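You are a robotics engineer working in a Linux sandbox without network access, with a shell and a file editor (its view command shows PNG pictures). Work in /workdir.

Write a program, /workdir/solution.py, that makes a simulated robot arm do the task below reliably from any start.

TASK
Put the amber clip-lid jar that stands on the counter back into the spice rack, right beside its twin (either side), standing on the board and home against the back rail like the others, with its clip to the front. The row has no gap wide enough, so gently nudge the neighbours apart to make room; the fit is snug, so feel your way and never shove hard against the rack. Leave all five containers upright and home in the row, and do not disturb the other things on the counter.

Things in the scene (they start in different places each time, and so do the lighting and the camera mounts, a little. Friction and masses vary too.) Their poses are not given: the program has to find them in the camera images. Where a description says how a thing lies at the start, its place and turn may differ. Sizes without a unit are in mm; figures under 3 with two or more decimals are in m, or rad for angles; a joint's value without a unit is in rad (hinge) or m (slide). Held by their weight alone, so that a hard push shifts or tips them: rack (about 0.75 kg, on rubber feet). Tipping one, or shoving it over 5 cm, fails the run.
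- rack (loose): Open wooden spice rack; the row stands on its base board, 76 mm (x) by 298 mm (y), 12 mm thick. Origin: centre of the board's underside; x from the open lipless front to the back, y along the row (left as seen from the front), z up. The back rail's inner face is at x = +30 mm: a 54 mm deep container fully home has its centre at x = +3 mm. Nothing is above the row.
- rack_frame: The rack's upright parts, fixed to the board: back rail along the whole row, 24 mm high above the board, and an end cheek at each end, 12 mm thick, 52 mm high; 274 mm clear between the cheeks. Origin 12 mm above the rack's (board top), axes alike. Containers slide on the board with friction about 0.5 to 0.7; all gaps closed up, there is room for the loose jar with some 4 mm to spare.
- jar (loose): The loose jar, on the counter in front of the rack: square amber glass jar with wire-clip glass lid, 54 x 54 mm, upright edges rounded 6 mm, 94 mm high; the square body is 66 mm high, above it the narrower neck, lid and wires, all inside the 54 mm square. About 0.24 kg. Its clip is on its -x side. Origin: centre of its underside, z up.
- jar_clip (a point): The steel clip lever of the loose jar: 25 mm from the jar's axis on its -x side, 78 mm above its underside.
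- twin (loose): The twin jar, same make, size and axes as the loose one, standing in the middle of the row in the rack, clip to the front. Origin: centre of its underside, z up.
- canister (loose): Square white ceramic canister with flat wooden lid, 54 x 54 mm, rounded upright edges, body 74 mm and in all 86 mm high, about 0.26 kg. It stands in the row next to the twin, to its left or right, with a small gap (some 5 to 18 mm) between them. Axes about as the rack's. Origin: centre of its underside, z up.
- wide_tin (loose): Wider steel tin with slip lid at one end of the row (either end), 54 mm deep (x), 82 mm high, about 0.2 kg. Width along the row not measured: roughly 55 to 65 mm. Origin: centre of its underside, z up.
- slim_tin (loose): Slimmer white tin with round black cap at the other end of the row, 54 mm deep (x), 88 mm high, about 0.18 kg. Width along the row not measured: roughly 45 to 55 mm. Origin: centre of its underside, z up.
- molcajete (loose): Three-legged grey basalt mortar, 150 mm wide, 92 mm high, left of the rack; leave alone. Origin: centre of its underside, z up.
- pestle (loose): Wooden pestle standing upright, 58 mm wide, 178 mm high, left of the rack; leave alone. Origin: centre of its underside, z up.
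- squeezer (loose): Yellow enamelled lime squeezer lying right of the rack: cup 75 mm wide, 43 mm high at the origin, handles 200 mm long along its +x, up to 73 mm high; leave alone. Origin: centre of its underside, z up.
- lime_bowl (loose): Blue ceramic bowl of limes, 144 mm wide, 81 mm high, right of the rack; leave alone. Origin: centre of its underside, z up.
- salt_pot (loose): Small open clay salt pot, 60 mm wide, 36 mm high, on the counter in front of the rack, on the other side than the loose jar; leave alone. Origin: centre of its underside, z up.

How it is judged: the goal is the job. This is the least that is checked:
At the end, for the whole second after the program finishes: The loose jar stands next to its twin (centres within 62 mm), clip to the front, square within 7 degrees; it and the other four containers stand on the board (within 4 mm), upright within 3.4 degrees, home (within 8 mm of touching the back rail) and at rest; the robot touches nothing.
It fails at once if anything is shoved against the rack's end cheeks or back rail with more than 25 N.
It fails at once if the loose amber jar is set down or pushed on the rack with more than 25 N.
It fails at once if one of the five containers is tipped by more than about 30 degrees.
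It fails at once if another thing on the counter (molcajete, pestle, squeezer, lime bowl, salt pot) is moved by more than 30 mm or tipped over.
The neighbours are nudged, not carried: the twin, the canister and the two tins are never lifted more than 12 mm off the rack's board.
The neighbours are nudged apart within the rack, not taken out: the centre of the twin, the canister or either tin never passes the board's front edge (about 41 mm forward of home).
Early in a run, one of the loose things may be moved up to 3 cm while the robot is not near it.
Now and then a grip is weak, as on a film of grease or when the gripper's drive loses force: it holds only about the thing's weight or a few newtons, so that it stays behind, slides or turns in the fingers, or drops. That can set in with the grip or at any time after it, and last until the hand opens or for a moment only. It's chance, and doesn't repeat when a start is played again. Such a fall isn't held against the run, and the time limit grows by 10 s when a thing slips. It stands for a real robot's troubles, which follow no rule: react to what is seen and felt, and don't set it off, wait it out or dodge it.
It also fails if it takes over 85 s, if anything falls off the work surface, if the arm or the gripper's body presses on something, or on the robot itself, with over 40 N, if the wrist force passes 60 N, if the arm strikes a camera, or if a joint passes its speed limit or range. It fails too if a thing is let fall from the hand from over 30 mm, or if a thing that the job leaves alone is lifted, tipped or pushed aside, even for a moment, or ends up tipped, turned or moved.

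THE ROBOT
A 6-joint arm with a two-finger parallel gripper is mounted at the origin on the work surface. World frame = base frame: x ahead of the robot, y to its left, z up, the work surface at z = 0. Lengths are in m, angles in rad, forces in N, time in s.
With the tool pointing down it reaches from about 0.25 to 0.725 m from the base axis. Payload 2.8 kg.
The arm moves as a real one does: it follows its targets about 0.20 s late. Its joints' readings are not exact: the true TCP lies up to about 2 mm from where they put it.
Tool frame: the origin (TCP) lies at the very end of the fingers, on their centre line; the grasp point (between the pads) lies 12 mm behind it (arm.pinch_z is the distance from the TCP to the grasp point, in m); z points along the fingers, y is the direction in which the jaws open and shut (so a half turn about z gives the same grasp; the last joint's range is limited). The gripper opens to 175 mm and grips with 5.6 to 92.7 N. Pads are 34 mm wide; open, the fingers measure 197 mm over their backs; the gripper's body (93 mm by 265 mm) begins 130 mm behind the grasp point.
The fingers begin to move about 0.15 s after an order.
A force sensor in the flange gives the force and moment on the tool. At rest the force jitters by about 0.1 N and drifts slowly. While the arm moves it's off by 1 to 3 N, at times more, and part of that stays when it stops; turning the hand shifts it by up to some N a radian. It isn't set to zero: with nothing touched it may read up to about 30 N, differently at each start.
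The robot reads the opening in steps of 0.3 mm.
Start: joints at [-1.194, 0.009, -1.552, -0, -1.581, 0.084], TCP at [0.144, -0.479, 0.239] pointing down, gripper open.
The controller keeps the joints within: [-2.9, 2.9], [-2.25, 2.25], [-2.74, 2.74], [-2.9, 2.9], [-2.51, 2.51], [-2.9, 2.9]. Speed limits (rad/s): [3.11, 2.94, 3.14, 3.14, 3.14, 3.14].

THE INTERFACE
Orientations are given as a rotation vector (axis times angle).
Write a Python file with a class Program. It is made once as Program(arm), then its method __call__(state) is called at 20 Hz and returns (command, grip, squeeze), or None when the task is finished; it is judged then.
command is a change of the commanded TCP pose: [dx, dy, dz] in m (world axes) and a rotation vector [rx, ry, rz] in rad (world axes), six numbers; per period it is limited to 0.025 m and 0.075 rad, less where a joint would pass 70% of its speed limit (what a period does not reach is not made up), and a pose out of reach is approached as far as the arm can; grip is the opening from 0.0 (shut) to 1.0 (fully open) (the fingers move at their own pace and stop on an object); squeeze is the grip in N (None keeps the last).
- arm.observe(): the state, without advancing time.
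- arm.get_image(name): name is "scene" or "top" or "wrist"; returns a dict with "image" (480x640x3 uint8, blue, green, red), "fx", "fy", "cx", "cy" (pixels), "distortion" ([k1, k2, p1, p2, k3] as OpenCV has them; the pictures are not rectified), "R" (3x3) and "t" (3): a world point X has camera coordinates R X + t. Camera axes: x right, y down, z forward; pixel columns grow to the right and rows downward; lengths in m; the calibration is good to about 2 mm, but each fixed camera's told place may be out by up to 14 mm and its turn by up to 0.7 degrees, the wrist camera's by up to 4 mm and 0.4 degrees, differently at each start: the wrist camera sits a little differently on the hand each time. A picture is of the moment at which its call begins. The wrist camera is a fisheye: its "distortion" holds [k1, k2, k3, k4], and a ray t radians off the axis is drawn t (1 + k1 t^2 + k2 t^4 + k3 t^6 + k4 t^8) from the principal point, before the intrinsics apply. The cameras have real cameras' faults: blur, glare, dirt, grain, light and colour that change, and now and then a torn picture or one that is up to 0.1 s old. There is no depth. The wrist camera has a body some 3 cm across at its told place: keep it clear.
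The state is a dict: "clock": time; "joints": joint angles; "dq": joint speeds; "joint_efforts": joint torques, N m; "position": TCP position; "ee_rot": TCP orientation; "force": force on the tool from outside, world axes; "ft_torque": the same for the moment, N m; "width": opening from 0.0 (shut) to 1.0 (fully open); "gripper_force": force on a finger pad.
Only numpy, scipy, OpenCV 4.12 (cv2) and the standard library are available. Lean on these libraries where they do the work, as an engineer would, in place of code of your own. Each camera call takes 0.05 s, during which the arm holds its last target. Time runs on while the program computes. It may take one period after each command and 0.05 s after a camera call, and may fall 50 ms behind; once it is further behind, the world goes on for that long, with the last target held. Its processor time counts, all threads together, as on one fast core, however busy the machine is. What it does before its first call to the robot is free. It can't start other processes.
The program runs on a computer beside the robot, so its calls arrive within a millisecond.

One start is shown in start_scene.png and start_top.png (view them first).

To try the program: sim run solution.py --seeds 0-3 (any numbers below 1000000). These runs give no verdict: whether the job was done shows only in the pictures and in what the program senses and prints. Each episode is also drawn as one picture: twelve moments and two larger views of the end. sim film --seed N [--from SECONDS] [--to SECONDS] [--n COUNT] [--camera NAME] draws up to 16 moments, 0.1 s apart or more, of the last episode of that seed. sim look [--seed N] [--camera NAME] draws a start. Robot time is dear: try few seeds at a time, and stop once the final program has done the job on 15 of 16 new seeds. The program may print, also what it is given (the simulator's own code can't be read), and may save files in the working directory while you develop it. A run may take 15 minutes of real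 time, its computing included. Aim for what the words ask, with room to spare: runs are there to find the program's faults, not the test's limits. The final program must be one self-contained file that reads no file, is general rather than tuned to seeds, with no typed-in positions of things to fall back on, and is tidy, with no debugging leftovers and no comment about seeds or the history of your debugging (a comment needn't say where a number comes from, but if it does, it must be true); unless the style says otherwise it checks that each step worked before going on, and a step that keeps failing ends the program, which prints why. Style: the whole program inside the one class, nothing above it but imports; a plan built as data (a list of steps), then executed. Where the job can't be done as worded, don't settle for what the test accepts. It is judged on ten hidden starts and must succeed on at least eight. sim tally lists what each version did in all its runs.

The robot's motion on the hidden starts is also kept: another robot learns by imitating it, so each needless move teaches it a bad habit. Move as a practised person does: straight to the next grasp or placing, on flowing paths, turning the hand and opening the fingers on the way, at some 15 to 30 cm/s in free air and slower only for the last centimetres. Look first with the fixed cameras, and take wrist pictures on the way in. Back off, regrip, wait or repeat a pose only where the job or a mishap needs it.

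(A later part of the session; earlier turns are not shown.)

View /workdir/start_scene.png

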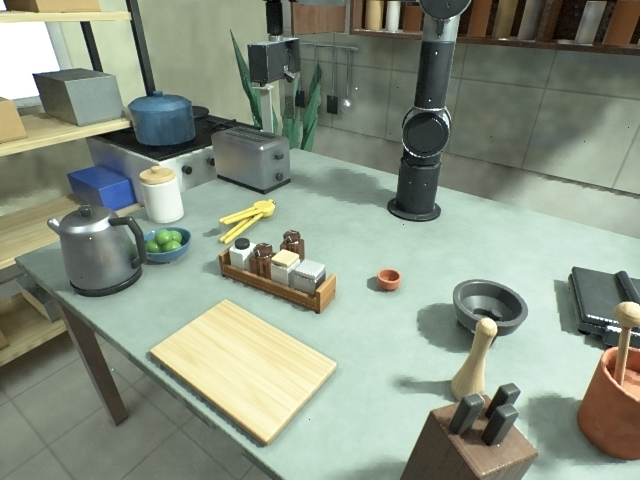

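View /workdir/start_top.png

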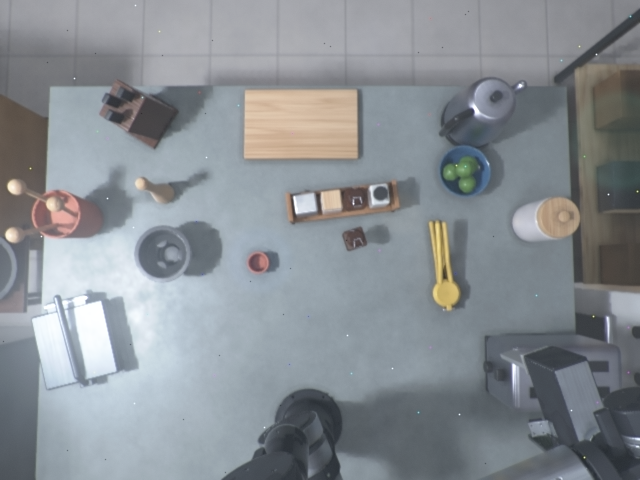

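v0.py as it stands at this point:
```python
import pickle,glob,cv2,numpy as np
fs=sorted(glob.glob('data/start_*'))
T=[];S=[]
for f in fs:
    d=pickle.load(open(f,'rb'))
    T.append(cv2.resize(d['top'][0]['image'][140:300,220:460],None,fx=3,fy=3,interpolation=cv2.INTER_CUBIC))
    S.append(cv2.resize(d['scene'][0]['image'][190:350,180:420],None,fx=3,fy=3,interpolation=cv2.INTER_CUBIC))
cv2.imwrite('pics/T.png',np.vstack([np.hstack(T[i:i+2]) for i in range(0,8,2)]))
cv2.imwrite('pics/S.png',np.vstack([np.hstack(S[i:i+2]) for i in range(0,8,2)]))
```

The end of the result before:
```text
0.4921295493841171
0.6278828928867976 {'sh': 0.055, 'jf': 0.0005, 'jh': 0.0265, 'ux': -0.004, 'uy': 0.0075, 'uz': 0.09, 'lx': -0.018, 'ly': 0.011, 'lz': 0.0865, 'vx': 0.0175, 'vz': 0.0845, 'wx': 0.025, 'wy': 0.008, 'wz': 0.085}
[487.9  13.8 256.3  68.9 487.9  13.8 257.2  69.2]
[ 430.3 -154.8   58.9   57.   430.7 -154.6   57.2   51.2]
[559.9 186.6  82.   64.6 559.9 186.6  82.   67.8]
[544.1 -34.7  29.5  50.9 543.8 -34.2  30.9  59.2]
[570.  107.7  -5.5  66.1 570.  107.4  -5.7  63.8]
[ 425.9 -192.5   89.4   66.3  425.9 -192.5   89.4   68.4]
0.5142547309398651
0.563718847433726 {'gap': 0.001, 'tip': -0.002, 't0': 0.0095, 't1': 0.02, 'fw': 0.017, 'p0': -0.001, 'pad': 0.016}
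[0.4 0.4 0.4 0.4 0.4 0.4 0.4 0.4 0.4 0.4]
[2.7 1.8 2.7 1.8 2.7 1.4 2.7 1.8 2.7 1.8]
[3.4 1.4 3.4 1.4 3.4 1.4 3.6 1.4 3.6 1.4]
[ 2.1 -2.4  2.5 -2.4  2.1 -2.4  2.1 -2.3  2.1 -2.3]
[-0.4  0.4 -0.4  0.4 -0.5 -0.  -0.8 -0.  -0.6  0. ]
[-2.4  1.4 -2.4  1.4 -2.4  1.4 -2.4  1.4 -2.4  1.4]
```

```bash
cd /workdir; python3 -c "import matplotlib; print(matplotlib.__version__)"; cat > t4.py <<'E'
import pickle,glob,numpy as np
np.set_printoptions(precision=2,suppress=True,linewidth=200)
for f in sorted(glob.glob('data/fly_*'))[:1]:
    P,log=pickle.load(open(f,'rb'))
    for i,s in enumerate(log):
        if i and (i<25 or i>55 and i<150) and i%2: print(round(s['clock'],2),s['position']*1e3,(s['cmd']-s['position'])*1e3,s['force']-log[0]['force'],round(s['width']*175,1),s['joints'][[0,5]])
E
python3 t4.py
```

```text
0.2 [ 144.33 -478.67  238.28] [ 0.37  0.21 -0.06] [-0.03 -0.21  0.07] 175.0 [-1.19  0.08]
0.3 [ 144.33 -478.66  238.28] [ 3.33  1.58 -0.18] [-0.13  0.07 -0.11] 175.0 [-1.19  0.08]
0.4 [ 145.05 -478.47  238.51] [ 8.36  4.04 -0.63] [-0.78 -0.39 -0.37] 159.4 [-1.19  0.09]
0.5 [ 148.72 -477.43  239.32] [12.98  6.84 -1.77] [-1.19 -1.25 -0.26] 135.2 [-1.19  0.1 ]
0.6 [ 155.07 -474.62  239.51] [17.3   8.97 -2.39] [-1.03  0.    0.11] 111.7 [-1.17  0.11]
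0.7 [ 163.59 -469.93  238.63] [21.6  10.21 -2.01] [-0.48 -0.26  0.06] 105.9 [-1.15  0.14]
0.8 [ 174.49 -464.69  237.81] [25.46 11.8  -1.78] [-0.74 -0.16 -1.15] 105.0 [-1.13  0.17]
0.9 [ 187.41 -458.76  237.28] [29.05 13.51 -1.9 ] [-0.44  0.55 -0.75] 105.0 [-1.1  0.2]
1.0 [ 202.19 -452.01  236.76] [32.32 15.11 -2.09] [-0.77 -0.16 -0.55] 105.0 [-1.07  0.24]
1.1 [ 218.68 -444.46  236.35] [35.21 16.53 -2.44] [-0.09 -0.21 -0.74] 105.0 [-1.03  0.29]
1.2 [ 236.51 -435.92  236.31] [37.89 17.48 -3.22] [-0.54 -0.69 -0.17] 105.0 [-0.99  0.34]
1.3 [ 255.23 -426.2   235.15] [40.6  17.68 -2.9 ] [-0.76 -0.62 -0.41] 105.0 [-0.95  0.39]
3.0 [ 588.76 -272.8   222.18] [13.89  6.25 -2.05] [-0.18 -0.33 -0.6 ] 105.0 [-0.37  1.15]
3.1 [ 596.51 -269.19  221.56] [ 9.11  4.02 -1.55] [-0.55 -0.65 -0.35] 105.0 [-0.36  1.17]
3.2 [ 601.71 -266.92  220.8 ] [ 4.29  1.92 -0.8 ] [ 0.48 -0.22 -0.41] 105.0 [-0.35  1.18]
3.3 [ 604.29 -265.79  220.34] [ 1.71  0.79 -0.34] [ 0.3  -0.51 -0.53] 105.0 [-0.35  1.18]
3.4 [ 605.2  -265.45  220.39] [ 0.8   0.45 -0.39] [-0.14 -0.58 -0.58] 105.0 [-0.35  1.19]
3.5 [ 605.56 -265.39  220.6 ] [ 0.44  0.39 -0.6 ] [-0.28 -0.59 -0.48] 105.0 [-0.35  1.19]
3.65 [ 605.79 -265.29  220.57] [ 0.77  1.42 -1.13] [-0.24 -0.77 -0.32] 105.0 [-0.35  1.19]
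3.75 [ 606.02 -264.78  220.36] [ 4.59  9.   -4.97] [-0.6  -0.61 -0.29] 105.0 [-0.35  1.19]
3.85 [ 607.51 -261.22  219.77] [ 10.09  19.41 -11.37] [-1.35 -1.86  0.59] 105.0 [-0.34  1.19]
3.95 [ 612.52 -252.59  215.64] [ 13.81  28.26 -15.98] [-0.11 -1.46  0.72] 105.0 [-0.33  1.21]
4.05 [ 619.42 -238.67  207.98] [ 16.24  32.99 -17.65] [-0.61 -1.6   0.63] 105.0 [-0.3   1.23]
4.15 [ 627.82 -221.61  199.05] [ 16.58  33.42 -17.45] [ 0.55 -1.   -0.77] 105.0 [-0.28  1.26]
4.25 [ 636.65 -203.81  190.  ] [ 14.74  29.58 -15.39] [ 0.45 -0.66 -0.39] 105.0 [-0.25  1.29]
4.35 [ 644.64 -187.58  181.77] [ 10.8   21.45 -11.2 ] [ 0.21 -0.61 -1.03] 105.0 [-0.22  1.31]
4.45 [ 650.65 -175.19  175.41] [ 5.35 10.19 -5.41] [ 0.08  0.48 -0.23] 105.0 [-0.2   1.33]
4.55 [ 653.9  -168.51  171.94] [ 2.1   3.51 -1.94] [ 0.44  0.71 -0.61] 105.0 [-0.19  1.34]
4.65 [ 655.17 -166.44  170.94] [ 0.83  1.44 -0.94] [ 0.1   0.04 -0.26] 105.0 [-0.19  1.35]
4.75 [ 655.61 -166.1   170.84] [ 0.39  1.1  -0.84] [ 0.07 -0.53 -0.1 ] 105.0 [-0.19  1.35]
4.9 [ 655.84 -165.87  170.72] [ 0.16  0.87 -1.84] [-0.51 -0.45 -0.11] 105.0 [-0.19  1.35]
5.0 [ 656.07 -165.65  170.18] [-0.07  0.65 -8.82] [-0.36 -0.49 -0.06] 105.0 [-0.19  1.35]
5.1 [ 656.38 -165.47  166.76] [ -0.38   0.47 -16.76] [ 0.16 -0.96  0.94] 105.0 [-0.19  1.35]
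5.2 [ 656.31 -165.29  158.94] [ -0.31   0.29 -20.3 ] [-0.12 -0.6   0.34] 105.0 [-0.19  1.35]
5.3 [ 655.94 -165.12  148.48] [  0.06   0.12 -17.36] [ 0.39 -0.44 -0.58] 105.0 [-0.18  1.35]
5.4 [ 655.52 -165.    138.8 ] [ 0.48 -0.   -8.8 ] [ 0.24 -0.16 -0.42] 105.0 [-0.18  1.35]
5.5 [ 655.38 -164.95  133.13] [ 0.62 -0.05 -3.13] [-0.12 -0.51 -1.15] 105.0 [-0.18  1.35]
5.6 [ 655.79 -165.01  131.37] [ 0.21  0.01 -1.37] [ 0.19 -0.48 -0.22] 105.0 [-0.18  1.35]
5.7 [ 656.11 -165.07  130.9 ] [-0.11  0.07 -0.9 ] [ 0.12 -0.17 -0.15] 105.0 [-0.18  1.35]
5.85 [ 656.12 -165.07  130.55] [-0.12  0.07 -1.34] [ 0.4  -0.16 -0.22] 105.0 [-0.18  1.35]
5.95 [ 656.2  -165.08  130.19] [-0.2   0.08 -6.65] [ 0.4  -0.35  0.32] 105.0 [-0.18  1.35]
6.05 [ 656.47 -165.13  127.89] [ -0.47   0.13 -14.13] [-0.08 -0.46  1.27] 105.0 [-0.18  1.35]
6.15 [ 656.47 -165.14  121.57] [ -0.47   0.14 -20.04] [-0.07 -0.59  0.56] 105.0 [-0.18  1.35]
6.25 [ 656.23 -165.09  111.68] [ -0.23   0.09 -23.2 ] [-0.27 -0.09  0.71] 105.0 [-0.18  1.35]
6.35 [ 656.   -165.05   99.75] [  0.     0.05 -23.52] [-0.12  0.69 -0.56] 105.0 [-0.18  1.35]
6.45 [ 655.82 -165.02   87.38] [  0.18   0.02 -20.92] [ 0.22 -0.65 -0.22] 105.0 [-0.18  1.35]
6.55 [ 655.69 -164.99   76.11] [  0.31  -0.01 -15.32] [-0.21 -0.2  -0.88] 105.0 [-0.18  1.35]
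6.65 [ 655.56 -164.97   67.48] [ 0.44 -0.03 -7.48] [ 0.27  0.22 -0.98] 105.0 [-0.18  1.35]
6.75 [ 655.59 -164.97   62.84] [ 0.41 -0.03 -2.84] [ 0.44  0.1  -0.54] 105.0 [-0.18  1.35]
6.85 [ 655.96 -165.04   61.41] [ 0.04  0.04 -1.41] [-0.25 -0.35 -0.5 ] 105.0 [-0.18  1.35]
6.95 [ 656.24 -165.09   61.09] [-0.24  0.09 -1.09] [-0.23 -0.15 -0.34] 105.0 [-0.18  1.35]
7.15 [ 656.21 -165.09   60.75] [-0.21  0.09  0.26] [ 0.18 -0.38 -0.25] 105.0 [-0.18  1.35]
7.25 [ 656.17 -165.08   60.64] [-0.17  0.08  7.67] [ 0.36 -0.49 -0.05] 105.0 [-0.18  1.35]
7.35 [ 655.44 -164.94   61.03] [ 0.56 -0.06 19.85] [-0.07 -0.45 -1.29] 105.0 [-0.18  1.35]
7.45 [ 654.06 -164.68   67.27] [ 1.94 -0.32 29.34] [-0.21  0.02 -1.93] 105.0 [-0.18  1.35]
7.55 [ 655.08 -164.88   81.22] [ 0.92 -0.12 32.17] [ 0.51 -0.65 -2.01] 105.0 [-0.18  1.35]
7.65 [ 656.16 -165.07   98.25] [-0.16  0.07 30.88] [-0.1  -0.77 -0.33] 105.0 [-0.18  1.35]
7.75 [ 656.63 -165.17  115.  ] [-0.63  0.17 26.69] [-0.13 -0.21 -0.4 ] 105.0 [-0.18  1.35]
7.85 [ 656.76 -165.19  129.72] [-0.76  0.19 19.27] [-0.22 -1.38  0.45] 105.0 [-0.18  1.35]
Traceback (most recent call last):
  File "<string>", line 1, in <module>
    import matplotlib; print(matplotlib.__version__)
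    ^^^^^^^^^^^^^^^^^
ModuleNotFoundError: No module named 'matplotlib'
```

```bash
cd /workdir; cat > solution.py <<'E'
import cv2
import numpy as np
from scipy.ndimage import gaussian_filter1d
from scipy.spatial.transform import Rotation


class Program:
    """Puts the loose jar back into the spice rack, between its twin and the canister.

    The fingers straddle the row, front and back. They slide the twin and the canister apart along
    the board until each side is felt to close up against its cheek. Then the jar is fetched, led
    into the gap from the front, eased home against the rail and set down.

    A pose is (x, y, yaw); a hand pose is (x, y, z, yaw), with the fingers pointing down.
    """

    PERIOD = 0.05
    STROKE = 0.175          # the gripper's full opening
    BOARD = 0.016           # top of the rack's board above the counter
    HOME = 0.003            # rack x of a container that touches the rail
    SIZE = 0.054            # side of the jars and the canister
    CLEAR = 0.137           # rack y of a cheek's inner face
    TIN_WIDTHS = {"wide": (0.055, 0.065), "slim": (0.045, 0.055)}
    HOLD = 0.038            # finger tips above the underside of what they hold
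    ABOVE = 0.130           # height at which the finger tips clear the row
    MOUTH = -0.072          # rack x at which the held jar lines up with the gap
    WIDE, NARROW = 0.100, 0.072     # openings: on the way in, and around a container
    TRIES = 4
    WARM, ANY, WIRE = range(3)      # kinds of model line: amber or wood against grey, any edge, thin wire

    def __init__(self, arm):
        self.arm = arm
        self.state = self.cmd = self.tare = None
        self.opening, self.squeeze = self.STROKE, 10.0
        self.rack = self.jar = self.pot = None
        self.row = {}               # rack y of the twin and the canister
        self.ends = {}              # for each end of the row (+1 left, -1 right): its neighbour and its tin
        self.side = -1              # the end of the row towards which the wrist camera is turned
        self.mount_errors = []      # measurements of the wrist camera's offset from its told place
        self.seen_at = -np.inf      # when the thing being approached was last fitted at low speed
        self.held = None            # the jar's pose in the hand's frame
        self.hang = self.HOLD       # the jar's underside below the finger tips
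        self.models = self.build_models()
        # Each step: name, action, arguments, and the step to resume from if its check fails.
        self.plan = [
            ("survey", self.survey, (), "survey"),
            ("nudge first neighbour", self.nudge, (1,), "nudge first neighbour"),
            ("nudge second neighbour", self.nudge, (-1,), "nudge second neighbour"),
            ("check gap", self.check_gap, (), "nudge first neighbour"),
            ("pick jar", self.pick, (), "pick jar"),
            ("carry jar", self.carry, (), "pick jar"),
            ("insert jar", self.insert, (), "pick jar"),
            ("release jar", self.release, (), "pick jar"),
        ]
        self.run = self.execute()

    def __call__(self, state):
        self.state = state
        if self.cmd is None:
            self.cmd = self.hand()
        target = next(self.run, None)
        if target is None:
            return None
        step = target - self.cmd
        step /= max(1.0, np.linalg.norm(step[:3]) / 0.0245, abs(step[3]) / 0.074)
        self.cmd = self.cmd + step
        return np.r_[step[:3], 0, 0, step[3]], self.opening / self.STROKE, self.squeeze

    def execute(self):
        """Works through the plan. A step yields hand targets and returns None, or what went wrong."""
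        names = [step[0] for step in self.plan]
        failures = dict.fromkeys(names, 0)
        index = 0
        while index < len(self.plan):
            name, action, args, resume = self.plan[index]
            trouble = yield from action(*args)
            if trouble is None:
                index += 1
                continue
            failures[name] += 1
            print(f"{self.state['clock']:.1f} s, {name}: {trouble}")
            if failures[name] >= self.TRIES:
                print(f"Stopping: '{name}' keeps failing.")
                break
            index = names.index(resume)
        else:
            print("The jar is home beside its twin.")
        yield from self.withdraw()

    # ------------------------------------------------------------------ steps

    def survey(self):
        """Finds the rack, the order of its row, the jar and the salt pot with the top camera."""
        yield self.cmd
        frames = [self.picture("top") for _ in range(3)]
        pic = dict(frames[0], image=np.median([f["image"] for f in frames], axis=0))
        self.rack = self.find_rack(pic)
        if self.rack is None:
            return "the rack is not to be seen"
        if not self.read_row(pic):
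            return "the row cannot be made out"
        spots = sorted(self.warm_spots(pic, np.r_[self.rack[0] - 0.1, self.rack[1], 0], 0.42), key=lambda s: -s[0])
        fits = [self.fit_loose_jar(pic, spot[1], 0.006) + (spot,) for spot in spots[:4]]
        if not fits:
            return "the jar is not to be seen"
        self.jar, score, _ = max(fits, key=lambda f: f[1] - 0.5 * f[2][2])
        self.pot = [spot[1] for spot in spots if np.linalg.norm((spot[1] - self.jar)[:2]) > 0.05]
        self.side = self.grasp_choice()[0]
        return None if score > 0.2 else "nothing on the counter looks like the jar"

    def nudge(self, order):
        """Slides a neighbour, and the tin beyond it, along the board until they stop at the cheek."""
        end = order * self.side
        name, tin = self.ends[end]
        grip_pose = lambda: self.to_world(self.rack, (self.HOME, self.row[name], 0))
        z, yaw = self.BOARD + self.HOLD, self.side * np.pi / 2
        if self.cmd[2] > self.ABOVE - 0.01:
            trouble = yield from self.reach(grip_pose, z, yaw, self.look_at_row)
        else:
            trouble = yield from self.glide(grip_pose, [(0, 0, z, yaw, 0.16)], self.bump_watch())
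        if trouble:
            yield from self.rise()
            return trouble
        if not (yield from self.close(12.0)):
            yield from self.open()
            yield from self.rise()
            return f"the fingers did not close on the {name}"
        self.look_at_row()
        start = self.row[name]
        near, far = (self.CLEAR - w - self.SIZE / 2 - end * start for w in self.TIN_WIDTHS[tin][::-1])
        self.squeeze = 20.0
        along = self.turn(self.rack[2])[:, 1] * end
        felt, travel = yield from self.feel(along, near - 0.002, far + 0.004, 6.5)
        self.row[name] = start + end * travel
        yield from self.open()
        if not self.look_at_row():
            return "the row is not to be seen"
        if not felt or end * (self.row[name] - start) < near - 0.002:
            return f"the {name} has not closed up to the end of the row"

    def check_gap(self):
        yield from ()
        gap = abs(self.row["twin"] - self.row["canister"]) - self.SIZE
        if gap < self.SIZE + 0.001:
            return f"the gap is only {1000 * gap:.0f} mm"

    def pick(self):
        """Grasps the jar by its clip side and the opposite one."""
        self.side, yaw = self.grasp_choice()
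        self.jar[2] = yaw - self.side * np.pi / 2
        grip_pose = lambda: self.jar + (0, 0, self.side * np.pi / 2)
        base = self.floor(self.jar)
        trouble = yield from self.reach(grip_pose, base + self.HOLD, 0, self.look_at_jar)
        if trouble:
            yield from self.rise()
            return trouble
        if (yield from self.close(35.0)):
            self.hang = self.hand()[2] - base
            self.held = np.array([0, 0, -self.side * np.pi / 2])
            self.held = self.look_in_hand()
            if self.held is not None and abs(self.held[0]) < 0.008:
                return None
        yield from self.open()
        return "the jar is not squarely between the fingers"

    def carry(self):
        """Brings the jar round to the front of the gap, clip towards the robot."""
        if self.floor(self.jar):
            return None
        x, y, _ = self.to_local(self.rack, self.jar)
        goal = self.gap_centre() + self.held[0] * -self.side
        lane = self.MOUTH - 0.025
        corners = [(x, y)]
        if x > lane and abs(y - goal) > 0.02:
            corners.append((lane, np.clip(y, -0.195, 0.195)))
        if x > lane - 0.03 and abs(y - goal) > 0.06:
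            corners.append((lane, goal + np.sign(y - goal) * 0.03))
        corners = np.array(corners + [(self.MOUTH, goal)])
        route = np.vstack([np.linspace(a, b, 20) for a, b in zip(corners, corners[1:])])
        near_pot = any(np.linalg.norm(route - self.to_local(self.rack, pot)[:2], axis=1).min() < 0.105 for pot in self.pot)
        z = self.hang + (0.044 if near_pot else self.BOARD + 0.007)
        run = np.r_[0, np.cumsum(np.linalg.norm(np.diff(corners, axis=0), axis=1))]
        yaws = np.interp(run, run[[0, -1]], [self.cmd[3] - self.rack[2], self.side * np.pi / 2])
        stops = [(*corner, z, yaw, 0.18) for corner, yaw in zip(corners, yaws)]
        stops[0] = stops[0][:4] + (0.10,)
        trouble = yield from self.glide(lambda: self.rack, stops, self.load_watch())
        if trouble:
            yield from self.put_down()
        return trouble

    def insert(self):
        """Leads the jar into the gap, yielding sideways to the neighbours, up to the rail and onto the board."""
        axes = self.turn(self.rack[2])
        hover = self.hang + self.BOARD + 0.003
        top = max(self.cmd[2], hover)
        depth = lambda pose: self.to_local(self.rack, pose[[0, 1, 3]])[0]
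        if self.floor(self.jar):
            hover = top = self.cmd[2]
        self.tare = self.state["force"].copy()
        while depth(self.cmd) < self.HOME - 0.003:
            force = self.force() @ axes
            x = depth(self.cmd)
            if force[0] < -8.0 or abs(force[1]) > 12.0:
                yield from self.put_down()
                return "the jar jams on its way into the gap"
            speed = np.interp(x, [-0.060, -0.054, -0.042, -0.034, -0.015, 0], [0.07, 0.035, 0.035, 0.07, 0.07, 0.025])
            speed *= np.clip((6.0 - np.hypot(force[0], force[1])) / 4.0, 0.1, 1.0)
            target = self.cmd + np.r_[axes @ (speed, self.give(force[1]), 0), 0] * self.PERIOD
            target[2] = np.interp(x, [-0.040, -0.010], [top, hover])
            target[3] += np.clip(self.rack[2] + self.side * np.pi / 2 - target[3], -0.01, 0.01)
            yield target
        home, _ = yield from self.feel(axes[:, 0], 0, 0.008, 3.0, settled=False)
        yield from self.feel(np.array([0, 0, -1.0]), 0, 0.007, 3.5)
        if not home:
            yield from self.open()
            self.jar = self.jar_in_hand()
            return "the rail was not felt"

    def release(self):
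        """Lets go and checks that the jar stands home, square and beside its twin."""
        self.jar = self.jar_in_hand()
        yield from self.open()
        self.look_at_row()
        for _ in range(2):
            pose, score = self.fit(self.picture("wrist"), "wires", self.jar, self.BOARD, (0.005, 0.005, 0.15))
            x, y, yaw = self.to_local(self.rack, pose)
            if score > 0.2 and x > self.HOME - 0.004 and abs(yaw) < 0.1 and abs(y - self.row["twin"]) < 0.061:
                return None
        return "the jar does not stand home and square beside its twin"

    def withdraw(self):
        if self.cmd[2] < self.ABOVE:
            if self.opening < self.NARROW:
                yield from self.put_down()
            yield from self.rise()
            yield from self.wait(0.2)

    # ------------------------------------------------------------------ moves

    def glide(self, frame, stops, watch=None):
        """One flowing move through stops (x, y, z, yaw, speed), given in a frame whose estimate may change meanwhile."""
        anchor = frame().copy()
        x, y, yaw = self.to_local(anchor, self.cmd[[0, 1, 3]])
        stops = np.array([(x, y, self.cmd[2], yaw, 1.0)] + list(stops))
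        legs = np.diff(stops[:, :4], axis=0)
        spans = np.maximum(np.linalg.norm(legs[:, :3], axis=1) / stops[1:, 4], np.abs(legs[:, 3]) / 1.25)
        knots = np.r_[0, np.cumsum(spans + 1e-6)]
        times = np.arange(-0.18, knots[-1] + 0.19, 0.01)
        path = [gaussian_filter1d(np.interp(times, knots, c), 9, mode="nearest", truncate=2) for c in stops.T[:4]]
        t, clock = times[0], self.state["clock"] - self.PERIOD
        while True:
            dt, clock = min(self.state["clock"] - clock, 2 * self.PERIOD), self.state["clock"]
            error = frame() - anchor
            lag = np.linalg.norm(error * (1, 1, 0.08))
            anchor += error * min(6 * dt, 0.1 * dt / (lag + 1e-9))
            t += dt * (np.clip(1.5 - lag / 0.012, 0, 1) if self.cmd[2] < self.ABOVE + 0.02 else 1)
            x, y, z, yaw = (np.interp(t, times, c) for c in path)
            x, y, yaw = self.to_world(anchor, (x, y, yaw))
            yield np.array([x, y, z, yaw])
            trouble = watch() if watch else None
            if trouble:
                yield self.hand()
                return trouble
            if t >= times[-1] and lag < 0.0008:
                return None

    def reach(self, frame, z, yaw, look):
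        """Goes over a container and down around it, correcting the aim with wrist pictures on the way."""
        x, y, start_yaw = self.to_local(frame(), self.cmd[[0, 1, 3]])
        low, far = self.cmd[2] < self.ABOVE - 0.005, np.hypot(x, y)
        top = self.ABOVE + 0.04
        stops = [(x, y, self.ABOVE, start_yaw, 0.22)] if low else []
        if far > 0.3:
            stops.append((0.7 * x, 0.7 * y, max(self.cmd[2], top), 0.7 * start_yaw + 0.3 * yaw, 0.26))
        elif low and far > 0.05:
            stops.append((0.75 * x, 0.75 * y, top, 0.75 * start_yaw + 0.25 * yaw, 0.24))
        stops += [(0, 0, top, yaw, 0.24), (0, 0, self.ABOVE - 0.015, yaw, 0.13), (0, 0, z + 0.012, yaw, 0.15), (0, 0, z, yaw, 0.08)]
        began = last = self.state["clock"]
        bump = self.bump_watch()

        def watch():
            nonlocal last
            now, hand = self.state["clock"], self.hand()
            off = np.linalg.norm(hand[:2] - frame()[:2])
            aimed = self.seen_at > began
            if self.cmd[2] > self.ABOVE and not aimed:
                self.opening = self.WIDE
            elif aimed and off < 0.005:
                self.opening = self.NARROW
            if hand[2] > z + 0.04 and off < 0.08 and now > last + 0.24 and (aimed or hand[2] > self.ABOVE - 0.01):
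                last = now
                if look() and off < 0.04:
                    self.seen_at = now
            sinking = self.cmd[2] < min(hand[2], self.ABOVE - 0.01)
            if sinking and self.seen_at < began:
                return "the wrist camera does not find it"
            return bump()

        return (yield from self.glide(frame, stops, watch))

    def rise(self):
        frame = self.cmd[[0, 1, 3]]
        yield from self.glide(lambda: frame, [(0, 0, max(self.cmd[2], self.ABOVE + 0.02), 0, 0.2)])

    def wait(self, seconds):
        until = self.state["clock"] + seconds
        while self.state["clock"] < until - 1e-3:
            yield self.cmd

    def close(self, squeeze):
        """Closes the fingers, gently at first; tells whether they hold something of a container's depth."""
        while np.linalg.norm(self.hand()[:3] - self.cmd[:3]) > 0.006 and np.abs(self.state["dq"]).max() > 0.02:
            yield self.cmd
        self.opening, self.squeeze = 0.0, 8.0
        yield from self.wait(0.15)
        self.tare = self.state["force"].copy()
        jaws = self.turn(self.cmd[3])[:, 1]
        for _ in range(25):
            width = self.width()
            yield self.cmd + np.r_[jaws * self.give(self.force() @ jaws) * self.PERIOD, 0]
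            if width < self.SIZE + 0.002 and width - self.width() < 0.0005:
                break
        self.squeeze = squeeze
        return abs(self.width() - self.SIZE) < 0.002

    def open(self):
        self.opening = self.NARROW
        for _ in range(20):
            yield self.cmd
            if self.width() > self.NARROW - 0.008:
                break

    def feel(self, direction, free, limit, stop, settled=True):
        """Moves briskly for the free distance, then creeps until resisted. Returns whether it was, and the travel."""
        start = self.cmd.copy()
        if settled:
            self.tare = self.state["force"].copy()
        speed, felt = 0.0, False
        while not felt and (self.hand() - start)[:3] @ direction < limit:
            left = free - (self.cmd - start)[:3] @ direction
            push = -self.force() @ direction
            felt = push > stop
            speed = min(speed + 0.015, np.clip(5 * left, 0.011, 0.06))
            across = self.force() + push * direction
            if not felt:
                yield self.cmd + np.r_[direction * speed + self.give(across), 0] * self.PERIOD
        ahead = (self.cmd - self.hand())[:3] @ direction
        yield self.cmd - np.r_[direction * ahead, 0]
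        return felt, (self.cmd - start)[:3] @ direction

    def put_down(self):
        """After a mishap, stands the jar on the board or clear of it on the counter, and lets go."""
        yield self.hand()
        x, y, yaw = self.to_local(self.rack, self.cmd[[0, 1, 3]])
        if self.MOUTH < x < -0.015 and abs(y) < self.CLEAR:
            yield from self.glide(lambda: self.rack, [(self.MOUTH - 0.003, y, self.cmd[2], yaw, 0.06)])
        yield from self.wait(0.15)
        drop = self.cmd[2] - self.hang - self.floor(self.cmd[[0, 1, 3]])
        yield from self.feel(np.array([0, 0, -1.0]), drop - 0.003, drop + 0.002, 5.0)
        self.jar = self.jar_in_hand()
        yield from self.open()

    def bump_watch(self):
        tare = self.state["force"].copy()
        return lambda: "the hand bumped into something" if np.linalg.norm(self.state["force"] - tare) > 12 else None

    def load_watch(self):
        """Watches the grip by feel and by eye while the jar is carried."""
        bump, last, doubts = self.bump_watch(), self.state["clock"], 0

        def watch():
            nonlocal last, doubts
            if abs(self.width() - self.SIZE) > 0.003:
                return "the jar slipped out of the fingers"
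            if doubts or self.state["clock"] > last + 0.34:
                last = self.state["clock"]
                pose = self.look_in_hand()
                doubts = doubts + 1 if pose is None or abs(pose[0] - self.held[0]) > 0.002 else 0
            return "the jar slid in the fingers" if doubts > 1 else bump()

        return watch

    @staticmethod
    def give(force):
        """The speed with which the hand yields to a force beyond the sensor's own error."""
        return np.clip(0.002 * (force - np.clip(force, -1.5, 1.5)), -0.012, 0.012)

    # ------------------------------------------------------------------ state and geometry

    def hand(self, state=None):
        state = state or self.state
        axis = Rotation.from_rotvec(state["ee_rot"]).as_matrix()[:, 0]
        yaw = np.arctan2(axis[1], axis[0])
        return np.r_[state["position"], yaw if self.cmd is None else self.cmd[3] + self.wrap(yaw - self.cmd[3])]

    def width(self):
        return self.state["width"] * self.STROKE

    def force(self):
        return self.state["force"] - self.tare

    def jar_in_hand(self):
        return self.to_world(self.hand()[[0, 1, 3]], self.held)

    def gap_centre(self):
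        return (self.row["twin"] + self.row["canister"]) / 2

    def floor(self, pose):
        x, y, _ = self.to_local(self.rack, pose)
        return self.BOARD if abs(x) < 0.038 and abs(y) < self.CLEAR else 0.0

    def grasp_choice(self):
        """Of the two grasps a half turn apart, one that the last joint can reach: (camera side, hand yaw)."""
        shoulder = np.arctan2(self.jar[1], self.jar[0]) + 0.08
        for side in (self.side, -self.side):
            wrist = self.wrap(self.jar[2] + side * np.pi / 2 - shoulder)
            direct = abs(shoulder + wrist - self.rack[2] - side * np.pi / 2) < np.pi + 0.3
            if abs(wrist) < 2.7 and direct:
                break
        return side, shoulder + wrist

    @staticmethod
    def wrap(angle):
        return (angle + np.pi) % (2 * np.pi) - np.pi

    @staticmethod
    def turn(yaw):
        c, s = np.cos(yaw), np.sin(yaw)
        return np.array([[c, -s, 0], [s, c, 0], [0, 0, 1.0]])

    def to_world(self, frame, local):
        return frame + self.turn(frame[2]) @ np.asarray(local, float)

    def to_local(self, frame, pose):
        return self.turn(-frame[2]) @ (pose - frame)

    # ------------------------------------------------------------------ finding things

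    def find_rack(self, pic):
        """Matches the rack's wooden outline over the whole reach of the arm."""
        pitch, centre = 0.003, np.array([0.48, 0, 0])
        warmth = self.warmth(self.overhead(pic, centre, 0.05, (0.33, 0.5), pitch))
        u, v = np.mgrid[-42:43, -60:61] * pitch
        best, pose = 0.4, None
        for yaw in np.radians(np.arange(-36, 37, 3)):
            x, y = u * np.cos(yaw) + v * np.sin(yaw), np.abs(v * np.cos(yaw) - u * np.sin(yaw))
            wood = (np.abs(x) < 0.040) & (y < 0.151) & ~((x > -0.024) & (y > 0.065) & (y < 0.133))
            _, score, _, at = cv2.minMaxLoc(cv2.matchTemplate(warmth, wood.astype(np.float32), cv2.TM_CCOEFF_NORMED))
            if score > best:
                best, pose = score, centre + (*((np.add(at[::-1], (42, 60)) - np.array(warmth.shape) // 2) * pitch), yaw)
        return None if pose is None else self.fit(pic, "rack", pose, 0, (0.01, 0.01, 0.05))[0]

    def read_row(self, pic):
        """Tells twin from canister by brightness, and the slim tin from the wide one by its black cap."""
        pitch = 0.002
        light = self.overhead(pic, self.to_world(self.rack, (self.HOME, 0, 0)), self.BOARD + 0.085, (0.034, 0.15), pitch).mean(2)
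        y = (np.arange(light.shape[1]) - light.shape[1] // 2) * pitch
        profile = np.median(light[7:-7], axis=0)
        bright = 1 if profile[np.abs(y - 0.033) < 0.02].mean() > profile[np.abs(y + 0.033) < 0.02].mean() else -1
        radius = np.hypot(*np.mgrid[-12:13, -12:13]) * pitch
        cap = cv2.matchTemplate(light, (radius > 0.019).astype(np.float32), cv2.TM_CCOEFF_NORMED)[3:-3].max(0)
        slim = max((1, -1), key=lambda end: cap[end * y[12:-12] > 0.085].max())
        self.ends = {end: ("canister" if end == bright else "twin", "slim" if end == slim else "wide") for end in (1, -1)}
        pose, score = self.fit(pic, "canister", self.to_world(self.rack, (self.HOME, bright * 0.033, 0)), self.BOARD, (0.002, 0.026, 0))
        self.row["canister"] = self.to_local(self.rack, pose)[1]
        self.row["twin"] = self.row["canister"] - bright * (self.SIZE + 0.0115)
        return score > 0.15

    def warm_spots(self, pic, centre, half):
        """Reddish patches of a jar's size outside the rack: (match, pose, brightness of the red channel)."""
        pitch = 0.003
        colour = self.overhead(pic, centre, 0.05, (min(half, 0.24), half), pitch)
        warmth = self.warmth(colour)
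        disc = (np.hypot(*np.mgrid[-15:16, -15:16]) * pitch < 0.030).astype(np.float32)
        match = cv2.matchTemplate(warmth, disc, cv2.TM_CCOEFF_NORMED)
        spots = []
        for i, j in np.argwhere((match > 0.6) & (match == cv2.dilate(match, np.ones((15, 15))))) + 15:
            pose = self.to_world(centre, (*((np.array([i, j]) - np.array(warmth.shape) // 2) * pitch), 0))
            x, y, _ = self.to_local(self.rack, pose)
            core = np.s_[i - 7:i + 8, j - 7:j + 8]
            if warmth[core].mean() > 0.05 and (x < -0.055 or abs(y) > 0.165):
                spots.append((match[i - 15, j - 15], pose, np.median(colour[core][..., 2])))
        return spots

    def fit_loose_jar(self, pic, pose, span):
        """Fits the square body at any turn, then the wires, which tell on which side the clip is."""
        body = max((self.fit(pic, "body", pose + (0, 0, k * np.pi / 6), 0, (span, span, 0.3), rough=True) for k in range(3)), key=lambda f: f[1])[0]
        pose = max((self.fit(pic, "jar", body + (0, 0, k * np.pi / 2), 0, (0.002, 0.002, 0.1), rough=True) for k in range(4)), key=lambda f: f[1])[0]
        return self.fit(pic, "jar", pose, 0, (0.002, 0.002, 0.06))

    def look_at_row(self):
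        """Updates the rack's pose and the neighbours' places from a wrist picture."""
        first = self.seen_at < 0
        pic = self.picture("wrist", calibrate=True)
        boxes = [(self.to_world(self.rack, (self.HOME, y, 0)), 0.026, 0.026, 0, self.BOARD + 0.07) for y in self.row.values()]
        span = (0.05, 0.05, 0.1) if first else (0.008, 0.008, 0.02)
        rack, score = self.fit(pic, "rack", self.rack, 0, span, () if first else boxes)
        if score < 0.3:
            return False
        self.rack = rack
        for name, model in (("canister", "canister"), ("twin", "wires")):
            guess = self.to_world(rack, (self.HOME, self.row[name], 0))
            pose, score = self.fit(pic, model, guess, self.BOARD, (0.003, 0.010, 0.05))
            if score > 0.22:
                self.row[name] = self.to_local(rack, pose)[1]
        return True

    def look_at_jar(self):
        """Updates the jar's pose from a wrist picture, searching afresh if it is not where it was thought to be."""
        pic = self.picture("wrist", calibrate=True)
        base = self.floor(self.jar)
        pose, score = self.fit(pic, "wires" if base else "jar", self.jar, base, (0.008, 0.008, 0.15))
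        if score < (0.25 if base else 0.45):
            spots = self.warm_spots(pic, self.jar * (1, 1, 0), 0.13)
            if not spots:
                return False
            pose, score = self.fit_loose_jar(pic, min(spots, key=lambda s: np.linalg.norm((s[1] - self.jar)[:2]))[1], 0.008)
            if score < 0.35:
                return False
        self.jar = pose
        self.side, yaw = self.grasp_choice()
        self.jar[2] = yaw - self.side * np.pi / 2
        return True

    def look_in_hand(self):
        """The jar's pose in the hand's frame, or None if it is not to be seen there."""
        pic = self.picture("wrist")
        hand = pic["hand"][[0, 1, 3]]
        pose, score = self.fit(pic, "wires", self.to_world(hand, self.held), pic["hand"][2] - self.hang, (0.002, 0.008, 0))
        return self.to_local(hand, pose) if score > 0.2 else None

    # ------------------------------------------------------------------ pictures and model fitting

    def picture(self, name, calibrate=False):
        """Takes a picture. The wrist camera's told place is corrected by where it sees the finger pads."""
        state = self.arm.observe()
        raw = self.arm.get_image(name)
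        R, hand, opening = np.array(raw["R"]), self.hand(state), state["width"] * self.STROKE
        pic = {"image": raw["image"].astype(np.float32), "R": R, "eye": -R.T @ raw["t"], "hand": hand, "boxes": [],
               "K": np.array([[raw["fx"], 0, raw["cx"]], [0, raw["fy"], raw["cy"]], [0, 0, 1.0]]),
               "D": np.array(raw["distortion"], float), "fisheye": name == "wrist"}
        if name == "wrist":
            frame, z = hand[[0, 1, 3]], hand[2]
            pic["boxes"].append((self.to_world(frame, (-0.1, 0, 0)), 0.124, 0.3, z + 0.140, z + 0.141))
            if calibrate and abs(opening - self.WIDE) < 0.001 and len(self.mount_errors) < 5:
                pads, score = self.fit(pic, "pads", frame, z, (0.007, 0.007, 0))
                if score > 0.25:
                    self.mount_errors.append(-self.to_local(frame, pads))
            if self.mount_errors:
                pic["eye"] = pic["eye"] + self.turn(hand[3]) @ np.median(self.mount_errors, axis=0)
            for s in (1, -1):
                pic["boxes"].append((self.to_world(frame, (0, s * (opening / 2 + 0.006), 0)), 0.019, 0.007, z - 0.001, z + 0.15))
        return pic

    def overhead(self, pic, frame, z, half, pitch):
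        """The level plane at height z around a pose, as log colours relative to their median; rows run along x."""
        rows, cols = (round(h / pitch) for h in half)
        turn = self.turn(frame[2])
        corner = np.r_[frame[:2], z] - turn @ (rows * pitch, cols * pitch, 0)
        plane = pic["R"] @ np.column_stack([turn[:, 1] * pitch, turn[:, 0] * pitch, corner - pic["eye"]])
        rectify = cv2.fisheye.initUndistortRectifyMap if pic["fisheye"] else cv2.initUndistortRectifyMap
        maps = rectify(pic["K"], pic["D"], np.linalg.inv(plane), np.eye(3), (2 * cols + 1, 2 * rows + 1), cv2.CV_32FC1)
        image = cv2.remap(pic["image"], *maps, cv2.INTER_LINEAR, borderMode=cv2.BORDER_REPLICATE)
        colour = np.log(cv2.GaussianBlur(image, (0, 0), 0.7) + 8)
        return colour - np.median(colour[::3, ::3], axis=(0, 1))

    @staticmethod
    def warmth(colour):
        return np.clip(colour @ np.float32([-0.5, -0.5, 1]), 0, 0.3)

    def fit(self, pic, name, pose, base, span, boxes=(), rough=False):
        """Fits a model standing at height base to a picture, coarse to fine, within span of a pose. Returns (pose, score)."""
        model, pose, span = self.models[name], np.array(pose, float), np.array(span, float)
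        pixel = np.linalg.norm(pic["eye"] - np.r_[pose[:2], base + model[:, 2].mean()]) / pic["K"][0, 0]
        gain = np.column_stack([model[:, 4:6], model[:, 0] * model[:, 5] - model[:, 1] * model[:, 4]])
        while True:
            turn = self.turn(pose[2])
            points = model[:, :3] @ turn.T + np.r_[pose[:2], base]
            normals = model[:, 4:6] @ turn[:, :2].T
            facing = ((pic["eye"] - points) * normals).sum(1) > 0
            points[facing, 2] = base + model[facing, 3]
            seen = ~self.hidden(pic, points + 0.001 * normals, boxes)
            if seen.sum() < 0.35 * len(model):
                return pose, 0.0
            step = (np.abs(gain[seen]) * span).max() / 5
            pitch = max(0.325 * pixel, 0.25 * step)
            n = int(((np.abs(gain[seen]) @ span).max() + 4 * pixel) / pitch) + 4
            across = points[seen, None] + pitch * np.arange(-n, n + 1)[:, None] * normals[seen, None]
            table = self.responses(self.sample(pic, across), model[seen, 6].astype(int))
            moves = np.stack(np.meshgrid(*(np.linspace(-s, s, 11 if s else 1) for s in span)), -1).reshape(-1, 3)
            cols = np.float32(moves @ gain[seen].T / pitch + n)
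            rows = np.tile(np.arange(len(table), dtype=np.float32), (len(moves), 1))
            scores = cv2.remap(table, cols, rows, cv2.INTER_LINEAR).mean(1)
            pose = self.to_world(pose, moves[scores.argmax()])
            if step < (0.7 if rough else 0.2) * pixel:
                return pose, float(scores.max())
            span *= 0.3

    def hidden(self, pic, points, boxes):
        """Which points the camera cannot see for one of the boxes (pose, half x, half y, bottom, top)."""
        out = np.zeros(len(points), bool)
        for pose, hx, hy, bottom, top in [*boxes, *pic["boxes"]]:
            turn = self.turn(pose[2])
            eye, rays = (pic["eye"] - np.r_[pose[:2], 0]) @ turn, (points - pic["eye"]) @ turn + 1e-9
            a, b = ((-hx, -hy, bottom) - eye) / rays, ((hx, hy, top) - eye) / rays
            out |= np.minimum(a, b).max(1) < np.minimum(np.maximum(a, b).min(1), 1)
        return out

    @staticmethod
    def sample(pic, points):
        rays = (points.reshape(-1, 3) - pic["eye"]) @ pic["R"].T
        if pic["fisheye"]:
            pixels = cv2.fisheye.distortPoints((rays[:, :2] / rays[:, 2:])[None], pic["K"], pic["D"])
        else:
            pixels = cv2.projectPoints(rays, np.zeros(3), np.zeros(3), pic["K"], pic["D"])[0]
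        pixels = np.float32(pixels.reshape(*points.shape[:2], 2))
        return np.log(cv2.remap(pic["image"], pixels, None, cv2.INTER_LINEAR, borderMode=cv2.BORDER_REPLICATE) + 8)

    @staticmethod
    def responses(profiles, kinds):
        """How much each place on each colour profile looks like its kind of line, at most 1."""
        smooth = cv2.GaussianBlur(profiles, (13, 1), 2)
        slope, light = np.gradient(smooth, axis=1), smooth.mean(2)
        padded = np.pad(light, ((0, 0), (5, 5)), mode="edge")
        flanks = np.stack([padded[:, :-10], padded[:, 10:]])
        wire = np.maximum(light - flanks.max(0), 0) + 0.5 * np.maximum(flanks.min(0) - light, 0)
        table = np.stack([slope @ np.float32([0.5, 0.5, -1]), np.linalg.norm(slope, axis=2), wire])[kinds, np.arange(len(kinds))]
        return np.float32(table / (np.abs(table).max(1) + np.array([0.01, 0.03, 0.1])[kinds])[:, None])

    def build_models(self):
        """Line models. A row is (x, y, z, z when its face is towards the camera, normal x, normal y, kind)."""

        def line(a, b, kind, foot=None, pitch=0.003, normal=None):
            a, b = np.array(a), np.array(b)
            n = round(np.linalg.norm(b - a) / pitch)
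            points = np.linspace(a, b, 2 * n + 1)[1::2]
            normal = normal or np.array([b[1] - a[1], a[0] - b[0]]) / np.linalg.norm((b - a)[:2])
            return np.column_stack([points, points[:, 2] if foot is None else np.full(n, foot), np.tile([*normal, kind], (n, 1))])

        def square(half, z, kind, foot=None):
            turns = [self.turn(k * np.pi / 2) for k in range(4)]
            return [line(t @ (half, 0.006 - half, z), t @ (half, half - 0.006, z), kind, foot) for t in turns]

        board, under, cheek = self.BOARD, self.BOARD - 0.012, self.BOARD + 0.052
        rack = [line((-0.038, 0.13, board), (-0.038, -0.13, board), self.WARM, under, 0.007),
                line((0.038, -0.13, board + 0.024), (0.038, 0.13, board + 0.024), self.WARM, under, 0.007)]
        wires = [line((-0.004, -0.0075, 0.090), (-0.004, 0.0075, 0.090), self.WIRE, pitch=0.0015)]
        pads, jaw = [], self.WIDE / 2
        for s in (1, -1):
            rack += [line((s * 0.035, s * 0.149, cheek), (-s * 0.035, s * 0.149, cheek), self.WARM, under),
                     line((s * 0.038, s * 0.138, cheek), (s * 0.038, s * 0.148, cheek), self.WARM),
                     line((-s * 0.038, s * 0.148, cheek), (-s * 0.038, s * 0.138, cheek), self.WARM)]
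            wires += [line((-0.004, s * 0.0075, 0.090), (-0.020, s * 0.0113, 0.086), self.WIRE, pitch=0.0015),
                      line((0.0175, 0, 0.0845), (0.025, s * 0.008, 0.085), self.WIRE, pitch=0.002)]
            slant = (0.707, 0.707 * s)
            pads += [line((-0.014, s * (jaw + 0.001), 0), (0.014, s * (jaw + 0.001), 0), self.ANY, pitch=0.002),
                     line((-0.016, s * (jaw + 0.001), 0.005), (-0.016, s * (jaw + 0.001), 0.055), self.ANY, normal=slant),
                     line((0.016, s * jaw, 0.005), (0.016, s * jaw, 0.070), self.ANY, pitch=0.006, normal=slant),
                     line((0.017, s * (jaw + 0.0106), 0.005), (0.017, s * (jaw + 0.012), 0.070), self.ANY, pitch=0.004, normal=slant)]
        body = square(0.0265, 0.055, self.WARM, 0.0)
        canister = square(0.0245, 0.086, self.ANY) + square(0.0265, 0.072, self.ANY)
        models = {"rack": rack, "wires": wires, "body": body, "jar": body + wires, "canister": canister, "pads": pads}
        return {name: np.vstack(lines) for name, lines in models.items()}
E
sed -i 's/self.to_world(hand, self.held), pic\["hand"\]\[2\] - self.hang/&/' solution.py
cat > t5.py <<'E'
import pickle,glob,cv2,numpy as np,time,sys
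from solution import Program
np.set_printoptions(precision=1,suppress=True,linewidth=200);U=np.array([1e3,1e3,57.3])
class Arm:
    def __init__(s,st,pics):s.st=st;s.pics=pics;s.i=0
    def observe(s):return s.st
    def get_image(s,n):s.i+=1;return s.pics[s.i%len(s.pics)]
if __name__=='__main__':
  for f in sorted(glob.glob('data/start_*')):
    d=pickle.load(open(f,'rb'));p=Program(Arm(d['st'],d['top']));p.state=d['st'];p.cmd=p.hand();t=time.time()
    g=p.survey();next(g)
    try:next(g)
    except StopIteration as e:print(e.value,p.rack*U,p.jar*U,p.ends,{k:round(v*1e3) for k,v in p.row.items()},[(q[:2]*1e3) for q in p.pot],p.side,round(time.time()-t,2))
  for f in sorted(glob.glob('data/fly_*')):
    P,log=pickle.load(open(f,'rb'));a=Arm(P[0]['st'],P[:1]);p=Program(a);p.state=a.st;p.cmd=p.hand()
    list(p.survey());print(p.rack*U,p.jar*U,{k:round(v*1e3,1) for k,v in p.row.items()})
    p.WIDE=.105;p.models=p.build_models()
    for c in P[3:]:
        if c['name']!='wrist':continue
        a.st=c['st'];a.pics=[c];t=time.time()
        if c['tag'][0]=='r':ok=p.look_at_row();p.seen_at=1;print('  ',c['tag'],ok,p.rack*U,{k:round(v*1e3,1) for k,v in p.row.items()},p.mount_errors[-1]*1e3,round(time.time()-t,3))
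        else:ok=p.look_at_jar();print('  ',c['tag'],ok,p.jar*U,round(time.time()-t,3))
E
OMP_NUM_THREADS=1 python3 t5.py | sed 's/np.float64//g'
```

```text
None [ 661.6 -164.2    2. ] [468.2  11.7 256.3] {1: ('twin', 'wide'), -1: ('canister', 'slim')} {'canister': -33, 'twin': 32} [array([ 528.6, -200.2]), array([ 510.6, -464.2])] 1 0.6
None [621.1 179.3   9.7] [511.1  -1.4  31.1] {1: ('twin', 'wide'), -1: ('canister', 'slim')} {'canister': -35, 'twin': 31} [array([380.1, 185.3]), array([641.1, 458.3])] -1 0.57
None [ 590.4 -106.8   -9.7] [557.7 184.9  83.1] {1: ('canister', 'slim'), -1: ('twin', 'wide')} {'canister': 36, 'twin': -29} [array([ 403.4, -169.8]), array([ 553.4, -343.8])] -1 0.57
None [600.1 -82.9 -11.7] [ 434.5 -139.4   57.7] {1: ('canister', 'wide'), -1: ('twin', 'slim')} {'canister': 32, 'twin': -33} [array([455.1, 157.1]), array([ 578.1, -442.9]), array([ 398.1, -430.9])] -1 0.47
None [562.5 -95.6 -10. ] [544.3 117.7  -9.2] {1: ('twin', 'slim'), -1: ('canister', 'wide')} {'canister': -30, 'twin': 35} [array([ 435.5, -167.6]), array([ 507.5, -371.6])] -1 0.42
None [562.2  87.9  -5.6] [ 448.4 -205.5   90. ] {1: ('canister', 'wide'), -1: ('twin', 'slim')} {'canister': 37, 'twin': -28} [array([441.2, 165.9]), array([645.2, 387.9])] -1 0.46
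None [ 617.5 -103.9   -2.8] [448.9 113.5  50.8] {1: ('canister', 'slim'), -1: ('twin', 'wide')} {'canister': 38, 'twin': -28} [array([ 391.5, -184.9]), array([ 574.5, -367.9]), array([ 397.5, -343.9])] -1 0.76
None [650.9 111.3  -5.4] [544.5 -99.6  16. ] {1: ('twin', 'wide'), -1: ('canister', 'slim')} {'canister': -31, 'twin': 34} [array([454.9, 153.3]), array([646.9, 336.3])] -1 0.6
[ 661.6 -164.2    2. ] [468.2  11.7 257.4] {'canister': (-33.5), 'twin': (32.0)}
   r22 True [ 662.  -150.3    1.2] {'canister': (-40.5), 'twin': (32.0)} [ 0.4  0.4 -0. ] 0.074
   r17 True [ 660.5 -153.5    0.8] {'canister': (-35.3), 'twin': (33.6)} [ 0.2  0.2 -0. ] 0.087
   r13 True [ 660.  -154.     0.9] {'canister': (-34.7), 'twin': (33.6)} [ 0.3  0.3 -0. ] 0.086
   r06 True [ 659.5 -154.5    1. ] {'canister': (-34.1), 'twin': (33.6)} [ 0.4  0.4 -0. ] 0.073
   j17 True [ 488.2   13.2 -103.8] 0.142
   j12 True [ 488.2   13.2 -103.8] 0.024
[600.1 -82.9 -11.7] [ 434.5 -139.4   57.7] {'canister': (32.4), 'twin': (-33.1)}
   r22 True [595.2 -83.9 -11.9] {'canister': (32.4), 'twin': (-29.1)} [ 3.2  1.8 -0. ] 0.05
   r17 True [593.2 -83.5 -11.7] {'canister': (37.0), 'twin': (-30.5)} [ 2.8  1.4 -0. ] 0.075
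   r13 True [592.8 -82.9 -11.8] {'canister': (30.1), 'twin': (-30.5)} [ 2.8  1.4 -0. ] 0.075
   r06 True [592.3 -83.3 -12. ] {'canister': (28.1), 'twin': (-30.5)} [ 2.8  1.4 -0. ] 0.067
   j17 True [ 430.3 -157.4   57.9] 0.11
   j12 True [ 430.3 -157.4   57.9] 0.029
[ 590.4 -106.8   -9.7] [557.7 184.9  82. ] {'canister': (36.1), 'twin': (-29.4)}
   r22 True [ 579.7 -108.3  -10.2] {'canister': (34.2), 'twin': (-32.0)} [ 3.5  0.7 -0. ] 0.099
   r17 True [ 577.5 -108.6  -10.5] {'canister': (36.8), 'twin': (-31.4)} [ 3.6  1.  -0. ] 0.08
   r13 True [ 577.  -108.5  -10.5] {'canister': (36.4), 'twin': (-31.4)} [ 3.6  0.8 -0. ] 0.078
   r06 True [ 576.8 -109.6  -10.5] {'canister': (37.6), 'twin': (-31.4)} [ 3.6  0.8 -0. ] 0.07
   j17 True [559.  190.7  82.5] 0.046
   j12 True [559.  190.3  82.5] 0.021
[621.7 179.4   9.6] [511.3  -1.5  30. ] {'canister': (-34.6), 'twin': (30.9)}
   r22 True [633.8 162.1   9.8] {'canister': (-34.6), 'twin': (34.9)} [ 2.2 -2.4 -0. ] 0.091
   r17 True [632.7 161.9   9.6] {'canister': (-33.2), 'twin': (34.9)} [ 2.2 -2.4 -0. ] 0.082
   r13 True [632.7 161.9   9.6] {'canister': (-33.2), 'twin': (34.9)} [ 2.2 -2.4 -0. ] 0.078
   r06 True [633.2 161.5   9.3] {'canister': (-33.2), 'twin': (34.9)} [ 1.8 -2.8 -0. ] 0.056
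   j17 True [544.9 -31.9  28.7] 0.153
   j12 True [545.1 -31.2  30.3] 0.033
[562.5 -95.6 -10. ] [544.3 117.7  -9.2] {'canister': (-30.5), 'twin': (35.0)}
   r22 True [575.6 -95.7 -10.5] {'canister': (-37.8), 'twin': (35.0)} [-0.4  0.4 -0. ] 0.071
   r17 True [573.6 -97.5 -10.1] {'canister': (-35.2), 'twin': (32.4)} [-0.4  0.4 -0. ] 0.087
   r13 True [573.6 -97.5 -10.3] {'canister': (-35.9), 'twin': (31.8)} [-0.4  0.4 -0. ] 0.099
   r06 True [573.2 -97.4 -10.5] {'canister': (-36.7), 'twin': (31.8)} [-0.6  0.2 -0. ] 0.082
   j17 True [570.4 108.3  -5.4] 0.144
   j12 True [570.4 107.8  -5.4] 0.025
[562.2  87.9  -5.6] [ 448.4 -205.5   90. ] {'canister': (37.3), 'twin': (-28.2)}
   r22 True [563.6  90.2  -6. ] {'canister': (35.9), 'twin': (-30.2)} [-1.8  1.4 -0. ] 0.084
   r17 True [561.9  89.3  -5.8] {'canister': (38.5), 'twin': (-28.3)} [-2.   1.4 -0. ] 0.084
   r13 True [561.4  89.3  -6. ] {'canister': (38.5), 'twin': (-28.3)} [-1.8  1.4 -0. ] 0.085
   r06 True [561.3  88.3  -6.2] {'canister': (39.1), 'twin': (-28.3)} [-1.8  1.4 -0. ] 0.069
   j17 True [ 424.9 -194.5   88.9] 0.13
   j12 True [ 424.6 -194.5   89.6] 0.026
```

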